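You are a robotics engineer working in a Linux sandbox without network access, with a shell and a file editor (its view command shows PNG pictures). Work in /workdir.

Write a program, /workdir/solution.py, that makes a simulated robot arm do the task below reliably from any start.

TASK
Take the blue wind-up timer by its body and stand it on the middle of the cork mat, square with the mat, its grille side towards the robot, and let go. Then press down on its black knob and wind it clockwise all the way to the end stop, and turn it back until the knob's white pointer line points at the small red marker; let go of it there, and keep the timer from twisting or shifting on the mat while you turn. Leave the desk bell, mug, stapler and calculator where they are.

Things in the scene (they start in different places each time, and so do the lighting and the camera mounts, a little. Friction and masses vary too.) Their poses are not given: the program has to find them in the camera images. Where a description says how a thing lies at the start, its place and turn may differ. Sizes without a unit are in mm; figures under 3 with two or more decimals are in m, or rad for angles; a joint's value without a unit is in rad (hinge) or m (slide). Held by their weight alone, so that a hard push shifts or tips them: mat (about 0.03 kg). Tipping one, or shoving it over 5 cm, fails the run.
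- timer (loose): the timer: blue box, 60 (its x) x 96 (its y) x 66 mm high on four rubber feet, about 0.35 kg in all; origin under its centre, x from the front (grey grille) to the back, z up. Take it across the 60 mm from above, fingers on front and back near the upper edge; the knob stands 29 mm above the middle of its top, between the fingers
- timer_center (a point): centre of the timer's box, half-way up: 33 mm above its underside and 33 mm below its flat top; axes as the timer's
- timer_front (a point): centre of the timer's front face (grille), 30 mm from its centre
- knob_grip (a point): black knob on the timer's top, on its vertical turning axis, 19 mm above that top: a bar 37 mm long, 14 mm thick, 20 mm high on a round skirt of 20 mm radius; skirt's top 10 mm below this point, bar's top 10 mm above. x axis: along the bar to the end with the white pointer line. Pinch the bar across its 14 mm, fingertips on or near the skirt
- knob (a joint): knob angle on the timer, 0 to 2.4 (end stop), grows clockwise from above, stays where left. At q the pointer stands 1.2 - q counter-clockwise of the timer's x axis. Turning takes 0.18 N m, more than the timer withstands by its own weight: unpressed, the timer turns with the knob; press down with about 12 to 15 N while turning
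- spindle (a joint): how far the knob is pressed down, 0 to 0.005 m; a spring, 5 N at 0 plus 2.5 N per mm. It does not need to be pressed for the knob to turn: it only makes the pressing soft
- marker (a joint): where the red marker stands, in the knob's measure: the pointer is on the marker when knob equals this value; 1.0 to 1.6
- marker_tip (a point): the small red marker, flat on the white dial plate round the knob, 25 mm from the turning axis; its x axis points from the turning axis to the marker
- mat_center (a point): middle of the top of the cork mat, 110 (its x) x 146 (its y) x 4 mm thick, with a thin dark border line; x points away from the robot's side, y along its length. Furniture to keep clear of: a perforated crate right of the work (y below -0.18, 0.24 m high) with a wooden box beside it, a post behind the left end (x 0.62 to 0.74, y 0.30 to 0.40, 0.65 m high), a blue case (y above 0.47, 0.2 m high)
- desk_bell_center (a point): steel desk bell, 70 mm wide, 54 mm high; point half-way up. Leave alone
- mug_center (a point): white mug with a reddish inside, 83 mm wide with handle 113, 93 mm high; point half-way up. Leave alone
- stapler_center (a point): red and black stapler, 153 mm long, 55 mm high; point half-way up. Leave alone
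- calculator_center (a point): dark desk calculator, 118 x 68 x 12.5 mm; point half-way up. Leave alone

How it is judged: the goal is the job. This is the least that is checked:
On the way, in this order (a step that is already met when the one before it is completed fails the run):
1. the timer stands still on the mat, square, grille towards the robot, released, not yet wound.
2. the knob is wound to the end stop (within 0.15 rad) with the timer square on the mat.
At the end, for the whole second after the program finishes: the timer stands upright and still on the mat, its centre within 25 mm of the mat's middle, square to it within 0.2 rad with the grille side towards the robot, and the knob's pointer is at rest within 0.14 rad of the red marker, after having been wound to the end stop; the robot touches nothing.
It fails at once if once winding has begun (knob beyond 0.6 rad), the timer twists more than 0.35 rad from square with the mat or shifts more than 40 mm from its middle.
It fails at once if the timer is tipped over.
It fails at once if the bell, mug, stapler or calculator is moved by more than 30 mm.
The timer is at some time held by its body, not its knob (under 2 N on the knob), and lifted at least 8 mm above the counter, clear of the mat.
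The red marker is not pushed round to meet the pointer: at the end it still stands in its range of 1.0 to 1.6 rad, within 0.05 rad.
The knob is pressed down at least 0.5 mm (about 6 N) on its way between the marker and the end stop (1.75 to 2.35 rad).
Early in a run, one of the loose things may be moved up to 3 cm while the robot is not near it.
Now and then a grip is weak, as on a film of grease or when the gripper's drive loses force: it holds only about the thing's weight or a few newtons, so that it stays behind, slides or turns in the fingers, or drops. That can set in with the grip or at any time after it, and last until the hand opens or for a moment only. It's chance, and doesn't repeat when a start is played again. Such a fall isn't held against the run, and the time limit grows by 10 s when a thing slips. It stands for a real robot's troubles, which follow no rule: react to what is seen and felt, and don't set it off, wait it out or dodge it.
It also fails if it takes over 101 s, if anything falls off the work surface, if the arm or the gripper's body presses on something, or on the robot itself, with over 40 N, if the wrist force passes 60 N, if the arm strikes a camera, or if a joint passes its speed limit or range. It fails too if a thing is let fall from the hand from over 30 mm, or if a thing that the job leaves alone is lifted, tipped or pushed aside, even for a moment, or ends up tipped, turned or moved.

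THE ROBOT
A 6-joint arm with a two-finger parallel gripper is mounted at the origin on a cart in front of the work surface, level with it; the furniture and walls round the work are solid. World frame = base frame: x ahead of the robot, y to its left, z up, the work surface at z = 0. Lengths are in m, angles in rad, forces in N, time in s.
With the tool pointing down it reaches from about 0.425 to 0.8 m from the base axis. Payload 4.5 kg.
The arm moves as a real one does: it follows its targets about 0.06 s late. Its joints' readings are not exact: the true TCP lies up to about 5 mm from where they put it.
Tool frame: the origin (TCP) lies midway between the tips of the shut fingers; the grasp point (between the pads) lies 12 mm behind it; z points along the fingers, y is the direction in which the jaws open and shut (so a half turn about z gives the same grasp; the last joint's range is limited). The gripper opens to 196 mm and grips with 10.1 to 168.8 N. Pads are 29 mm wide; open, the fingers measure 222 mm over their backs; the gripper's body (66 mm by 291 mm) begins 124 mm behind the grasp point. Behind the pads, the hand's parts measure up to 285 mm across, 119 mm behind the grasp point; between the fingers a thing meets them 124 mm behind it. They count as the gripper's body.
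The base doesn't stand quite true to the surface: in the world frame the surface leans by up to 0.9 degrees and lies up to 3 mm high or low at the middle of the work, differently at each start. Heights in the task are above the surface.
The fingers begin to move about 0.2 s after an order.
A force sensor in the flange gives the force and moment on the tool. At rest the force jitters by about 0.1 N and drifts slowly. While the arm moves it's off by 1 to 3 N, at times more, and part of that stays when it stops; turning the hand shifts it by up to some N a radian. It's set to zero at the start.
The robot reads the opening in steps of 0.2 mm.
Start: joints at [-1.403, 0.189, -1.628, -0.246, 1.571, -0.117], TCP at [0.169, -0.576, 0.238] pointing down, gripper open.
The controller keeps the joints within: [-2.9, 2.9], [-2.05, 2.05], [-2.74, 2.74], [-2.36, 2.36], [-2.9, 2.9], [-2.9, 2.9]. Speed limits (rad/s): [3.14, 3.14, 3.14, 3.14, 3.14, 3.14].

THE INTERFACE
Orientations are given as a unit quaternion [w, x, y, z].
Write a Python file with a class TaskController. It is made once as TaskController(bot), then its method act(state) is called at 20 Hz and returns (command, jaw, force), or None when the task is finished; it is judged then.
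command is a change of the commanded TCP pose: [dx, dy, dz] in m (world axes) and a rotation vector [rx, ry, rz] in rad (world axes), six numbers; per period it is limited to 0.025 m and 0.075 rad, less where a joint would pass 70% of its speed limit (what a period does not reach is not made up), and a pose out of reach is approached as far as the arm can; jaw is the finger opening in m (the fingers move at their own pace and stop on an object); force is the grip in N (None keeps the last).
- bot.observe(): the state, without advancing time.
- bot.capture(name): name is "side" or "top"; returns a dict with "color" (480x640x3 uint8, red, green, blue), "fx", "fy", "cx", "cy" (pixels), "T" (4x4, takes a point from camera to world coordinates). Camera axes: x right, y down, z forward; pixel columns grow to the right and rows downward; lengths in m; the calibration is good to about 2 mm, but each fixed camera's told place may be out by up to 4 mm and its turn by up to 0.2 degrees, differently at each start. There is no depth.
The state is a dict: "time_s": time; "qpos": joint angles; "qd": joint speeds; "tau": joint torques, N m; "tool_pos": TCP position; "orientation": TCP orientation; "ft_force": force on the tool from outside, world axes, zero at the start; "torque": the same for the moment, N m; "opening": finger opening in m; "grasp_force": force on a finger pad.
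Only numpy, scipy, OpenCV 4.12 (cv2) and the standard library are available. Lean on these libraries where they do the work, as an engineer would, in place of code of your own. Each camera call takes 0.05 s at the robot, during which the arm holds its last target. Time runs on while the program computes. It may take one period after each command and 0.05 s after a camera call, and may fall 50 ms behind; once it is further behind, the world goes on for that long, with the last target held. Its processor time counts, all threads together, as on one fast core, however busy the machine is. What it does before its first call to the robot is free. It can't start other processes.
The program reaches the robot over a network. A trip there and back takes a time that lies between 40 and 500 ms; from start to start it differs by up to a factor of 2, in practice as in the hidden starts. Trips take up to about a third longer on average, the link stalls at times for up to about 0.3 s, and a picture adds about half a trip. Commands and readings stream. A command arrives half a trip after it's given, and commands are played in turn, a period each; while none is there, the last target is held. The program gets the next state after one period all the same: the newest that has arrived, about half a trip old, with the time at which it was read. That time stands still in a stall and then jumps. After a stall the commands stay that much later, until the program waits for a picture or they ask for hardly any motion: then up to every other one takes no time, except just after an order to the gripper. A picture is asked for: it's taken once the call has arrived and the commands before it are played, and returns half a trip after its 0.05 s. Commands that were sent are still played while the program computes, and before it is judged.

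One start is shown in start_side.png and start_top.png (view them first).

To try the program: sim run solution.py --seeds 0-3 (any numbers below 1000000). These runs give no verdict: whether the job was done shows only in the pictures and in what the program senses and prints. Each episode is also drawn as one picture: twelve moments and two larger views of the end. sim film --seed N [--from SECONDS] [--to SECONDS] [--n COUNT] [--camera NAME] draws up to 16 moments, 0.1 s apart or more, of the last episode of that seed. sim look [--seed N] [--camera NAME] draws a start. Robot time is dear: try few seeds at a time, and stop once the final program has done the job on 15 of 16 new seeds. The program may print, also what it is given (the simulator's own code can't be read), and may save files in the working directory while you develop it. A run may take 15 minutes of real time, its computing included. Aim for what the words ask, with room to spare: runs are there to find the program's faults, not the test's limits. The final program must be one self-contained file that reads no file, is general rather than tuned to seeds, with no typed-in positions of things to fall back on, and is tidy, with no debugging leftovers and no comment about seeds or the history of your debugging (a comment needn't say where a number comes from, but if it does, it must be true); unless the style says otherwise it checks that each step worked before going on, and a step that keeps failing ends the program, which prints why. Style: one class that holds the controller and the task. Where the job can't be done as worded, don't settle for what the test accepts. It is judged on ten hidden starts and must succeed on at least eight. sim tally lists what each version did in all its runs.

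View /workdir/start_side.png

View /workdir/start_top.png

```bash
cd /workdir; ls -la; sim --help; sim run --help; sim look --help; sim film --help; nproc; python3 -V
```

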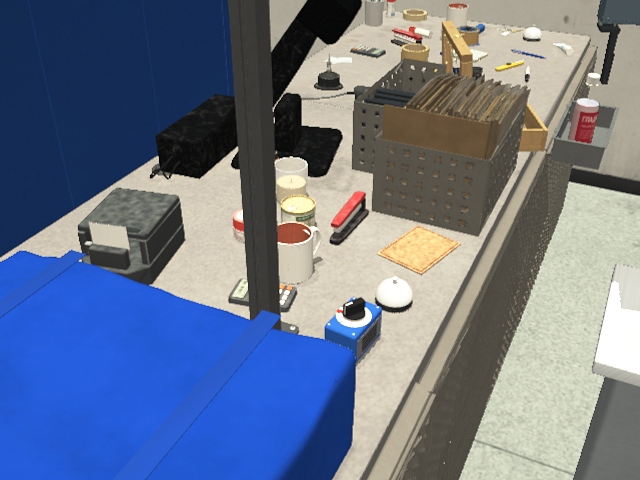

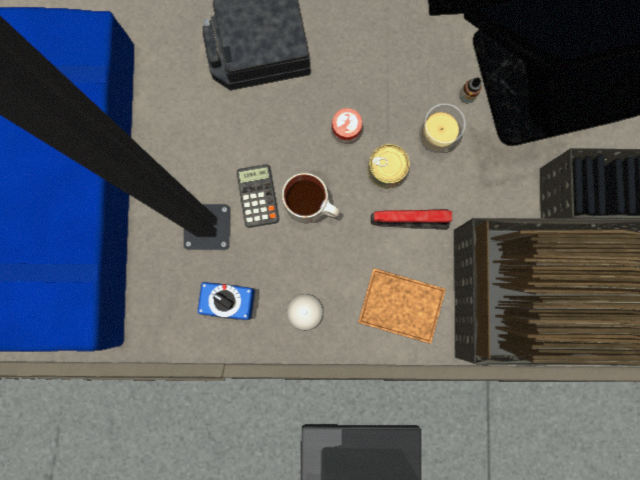

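```text
total 900
drwxr-xr-x  3 agent agent   4096 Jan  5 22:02 .
drwxr-xr-x 23 root  root    4096 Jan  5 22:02 ..
drwxr-xr-x  2 agent agent   4096 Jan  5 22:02 pics
-rw-r--r--  1 agent agent 424643 Jan  1  1970 start_side.png
-rw-r--r--  1 agent agent 482594 Jan  1  1970 start_top.png
usage: sim [-h] {run,look,film,tally} ...

positional arguments:
  {run,look,film,tally}

options:
  -h, --help            show this help message and exit
usage: sim run [-h] [--seeds SEEDS] [--film] program

positional arguments:
  program

options:
  -h, --help     show this help message and exit
  --seeds SEEDS
  --film
usage: sim look [-h] [--seed SEED] [--camera CAMERA]

options:
  -h, --help       show this help message and exit
  --seed SEED
  --camera CAMERA
usage: sim film [-h] [--seed SEED] [--from START] [--to STOP] [--n N]
                [--camera CAMERA]

options:
  -h, --help       show this help message and exit
  --seed SEED
  --from START
  --to STOP
  --n N
  --camera CAMERA
4
Python 3.13.15
```

```bash
cd /workdir; for s in 0 1 2 3; do sim look --seed $s; done; ls pics
cat > probe.py <<'E'
import numpy as np, cv2, pickle, time
class TaskController:
    def __init__(s,bot):
        s.bot=bot
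    def act(s,st):
        d={'st':st}
        for n in ('top','side'):
            d[n]=[s.bot.capture(n) for _ in range(3)]
            print(s.bot.observe()['time_s'])
            print({k:v for k,v in d[n][0].items() if k!='color'})
        print(st)
        pickle.dump(d,open('data/p_%d.pkl'%(time.time()*1000),'wb'))
        return None
E
mkdir -p data; sim run probe.py --seeds 0-1
```

```text
picture: /workdir/pics/look_1.png
picture: /workdir/pics/look_2.png
picture: /workdir/pics/look_3.png
picture: /workdir/pics/look_4.png
look_1.png
look_2.png
look_3.png
look_4.png
seed 0: ran (2.45 s)
  peaks (forces smoothed over 0.04 s; joint_speed as a share of its limit): {'wrist_N': 0.03, 'joint_speed': 0.0}
  printed:
    0.55
    {'fx': 726.656668711349, 'fy': 726.656668711349, 'cx': 322.0471796142671, 'cy': 237.38456820062154, 'T': array([[ 0.00407977, -0.9939159 ,  0.1100661 ,  0.52067169],
           [-0.99997182, -0.00336128,  0.00671252,  0.12559687],
           [-0.00630172, -0.11009039, -0.9939016 ,  1.38781804],
           [ 0.        ,  0.        ,  0.        ,  1.        ]])}
    1.0917
    {'fx': 693.0266021952668, 'fy': 693.0266021952668, 'cx': 322.2712959002883, 'cy': 242.09370753712082, 'T': array([[-0.91259294, -0.21164149,  0.34983141,  0.18074831],
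           [-0.40854296,  0.50618491, -0.75951925,  1.11673346],
           [-0.0163336 , -0.83605306, -0.54840542,  0.81272019],
           [ 0.        ,  0.        ,  0.        ,  1.        ]])}
    {'time_s': 0.0, 'qpos': array([-1.40300007,  0.18928024, -1.6280244 , -0.24561665,  1.5707977 ,
           -0.11700299]), 'qd': array([ 0.00063521, -0.00025633, -0.00114638, -0.00049001, -0.0009201 ,
           -0.00021008]), 'tau': array([-9.02948225e-02, -3.71508787e+01,  3.14055110e+01, -8.22023852e+00,
            1.58424611e-02,  2.27962353e-03]), 'tool_pos': array([ 0.1685719 , -0.57567768,  0.23810384]), 'orientation': array([-3.07642518e-04,  8.00301360e-01, -5.99597810e-01, -3.22685200e-04]), 'ft_force': array([0., 0., 0.]), 'torque': array([-7.64330255e-05, -1.07543709e-03,  6.50543079e-04]), 'grasp_force': 0.0, 'opening': 0.196443}
seed 1: ran (2.77 s)
  peaks (forces smoothed over 0.04 s; joint_speed as a share of its limit): {'wrist_N': 0.03, 'joint_speed': 0.0}
  printed:
    0.6833
    {'fx': 726.656668711349, 'fy': 726.656668711349, 'cx': 322.0471796142671, 'cy': 237.38456820062154, 'T': array([[-0.01923871, -0.99712745,  0.0732579 ,  0.53973636],
           [-0.99978784,  0.01864722, -0.0087496 ,  0.1268736 ],
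           [ 0.00735842, -0.07341069, -0.99727465,  1.38352041],
           [ 0.        ,  0.        ,  0.        ,  1.        ]])}
    1.4083
    {'fx': 693.0266021952668, 'fy': 693.0266021952668, 'cx': 322.2712959002883, 'cy': 242.09370753712082, 'T': array([[-0.91948471, -0.22459908,  0.32265014,  0.20834062],
           [-0.39309553,  0.51509844, -0.76167546,  1.12936282],
           [ 0.00487502, -0.82718127, -0.56191403,  0.82918171],
           [ 0.        ,  0.        ,  0.        ,  1.        ]])}
    {'time_s': 0.0, 'qpos': array([-1.40300509,  0.18888148, -1.62877147, -0.24562159,  1.57079205,
           -0.11699909]), 'qd': array([-0.00056343, -0.00052134, -0.00113951, -0.00056676,  0.00120484,
            0.00103649]), 'tau': array([ 4.76152515e-01, -4.29172757e+01,  2.91949746e+01, -8.19133321e+00,
            6.77538930e-02,  5.49274400e-03]), 'tool_pos': array([ 0.16852015, -0.57540078,  0.23795001]), 'orientation': array([-4.23871984e-04,  8.00298616e-01, -5.99601321e-01, -4.49069129e-04]), 'ft_force': array([0., 0., 0.]), 'torque': array([0.01246493, 0.00830947, 0.00469692]), 'grasp_force': 0.0, 'opening': 0.196443}
2 run
```

View /workdir/pics/look_1.png

```bash
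cd /workdir; ls pics data; for s in $(seq 4 15); do sim look --seed $s; done; python3 -c "
import cv2;print(cv2.imread('pics/look_1.png').shape)"
```

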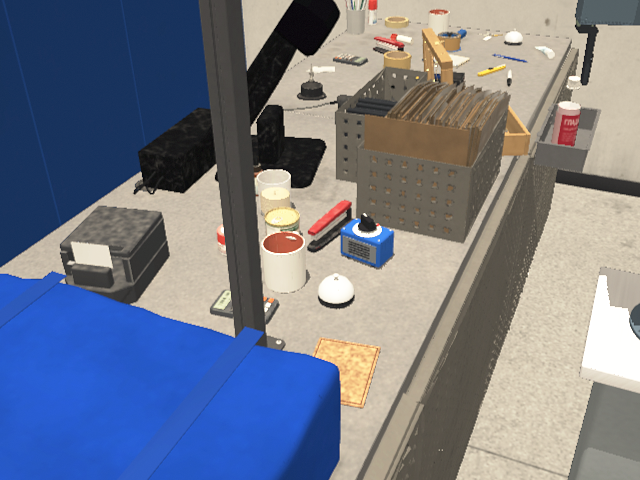

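```text
data:
p_1799186588543.pkl
p_1799186588819.pkl

pics:
look_1.png
look_2.png
look_3.png
look_4.png
picture: /workdir/pics/look_5.png
picture: /workdir/pics/look_6.png
picture: /workdir/pics/look_7.png
picture: /workdir/pics/look_8.png
picture: /workdir/pics/look_9.png
picture: /workdir/pics/look_10.png
picture: /workdir/pics/look_11.png
picture: /workdir/pics/look_12.png
picture: /workdir/pics/look_13.png
picture: /workdir/pics/look_14.png
picture: /workdir/pics/look_15.png
picture: /workdir/pics/look_16.png
(480, 640, 3)
```

```bash
cd /workdir; for s in $(seq 0 15); do cp pics/look_$((s+1)).png data/side_$s.png; f=$(sim look --seed $s --camera top | cut -d' ' -f2); cp $f data/top_$s.png; done; python3 -c "
import cv2,numpy as np
for n,sl in (('top',np.s_[130:400,130:500]),('side',np.s_[170:440,180:550])):
  I=[cv2.imread(f'data/{n}_{s}.png')[sl] for s in range(16)]
  cv2.imwrite(f'm_{n}.png',np.vstack([np.hstack(I[i*4:i*4+4]) for i in range(4)]))
"
```

View /workdir/m_top.png

View /workdir/m_side.png

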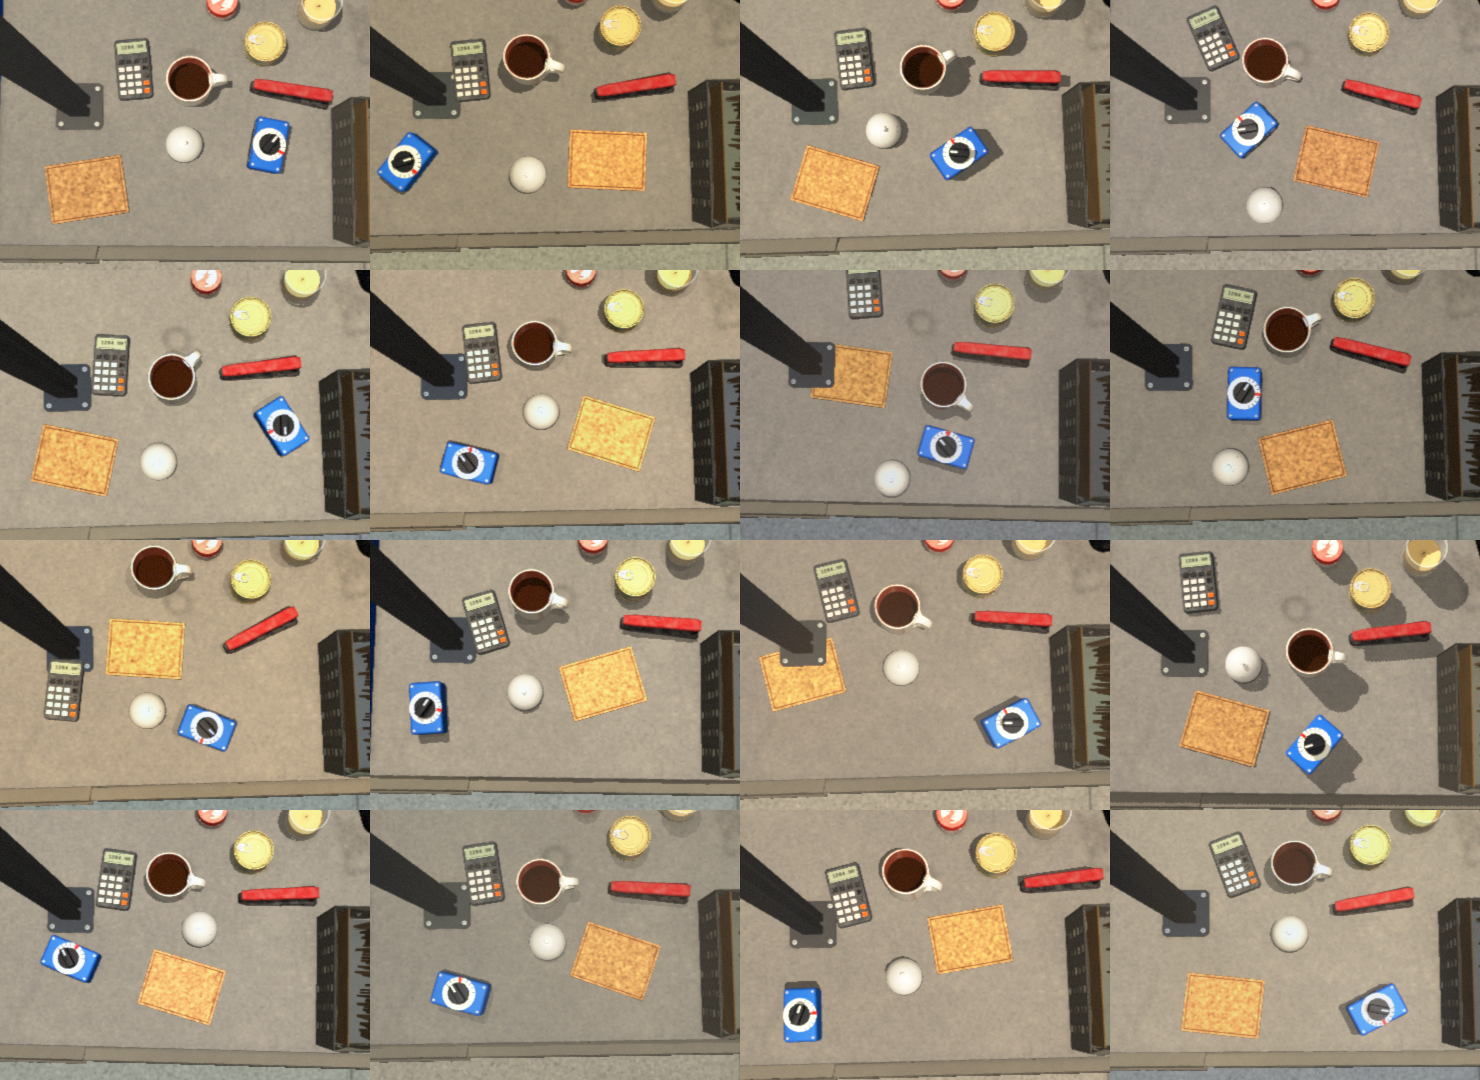

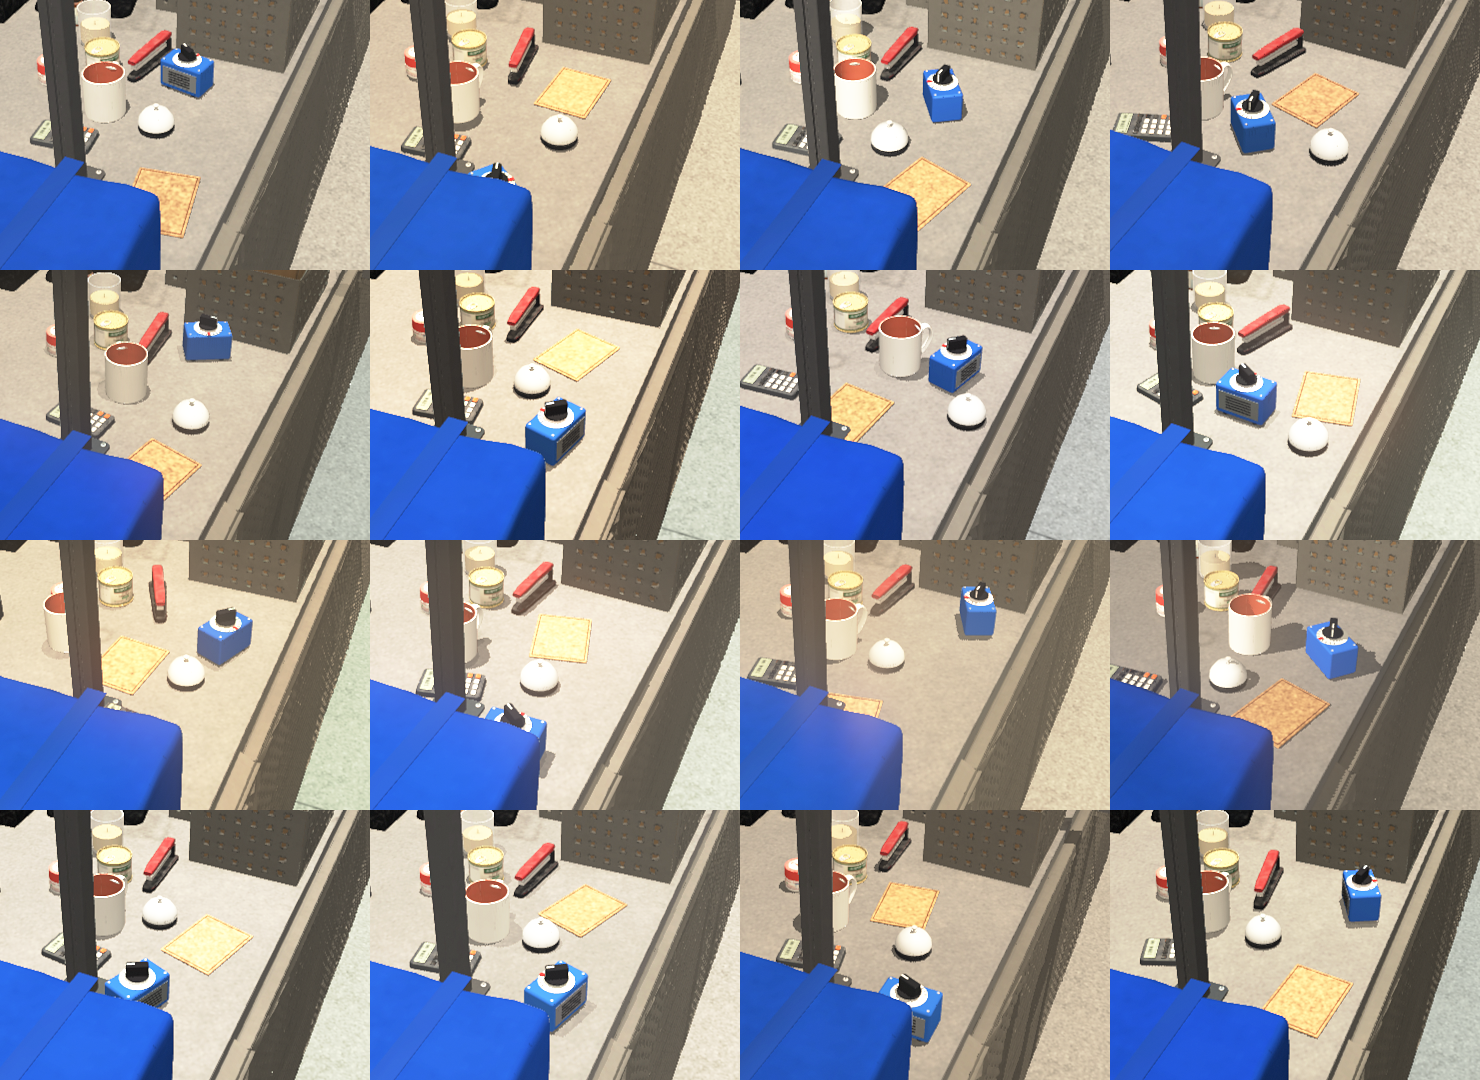

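```bash
cd /workdir; cat > z.py <<'E'
import cv2,numpy as np,pickle,glob
out=[]
ims=[cv2.imread(f'data/top_{s}.png') for s in range(10)]+[pickle.load(open(f,'rb'))['top'][0]['color'][...,::-1].copy() for f in sorted(glob.glob('data/p_*'))]
for I in ims:
    h=cv2.cvtColor(I,cv2.COLOR_BGR2HSV)
    m=cv2.inRange(h,(95,110,60),(125,255,255)); m[:,:135]=0
    n,l,st,c=cv2.connectedComponentsWithStats(m)
    k=[i for i in range(1,n) if 400<st[i,4]<2000 and st[i,3]<80][0]
    x,y=c[k].astype(int)
    out.append(cv2.resize(I[y-36:y+36,x-36:x+36],None,fx=5,fy=5,interpolation=cv2.INTER_CUBIC))
cv2.imwrite('z.png',np.vstack([np.hstack(out[i*4:i*4+4]) for i in range(3)]))
E
python3 z.py
```

View /workdir/z.png

```text
Traceback (most recent call last):
  File "/workdir/z.py", line 8, in <module>
    k=[i for i in range(1,n) if 400<st[i,4]<2000 and st[i,3]<80][0]
      ~~~~~~~~~~~~~~~~~~~~~~~~~~~~~~~~~~~~~~~~~~~~~~~~~~~~~~~~~~^^^
IndexError: list index out of range
```

```text
The path /workdir/z.png does not exist. Please provide a valid path.
```

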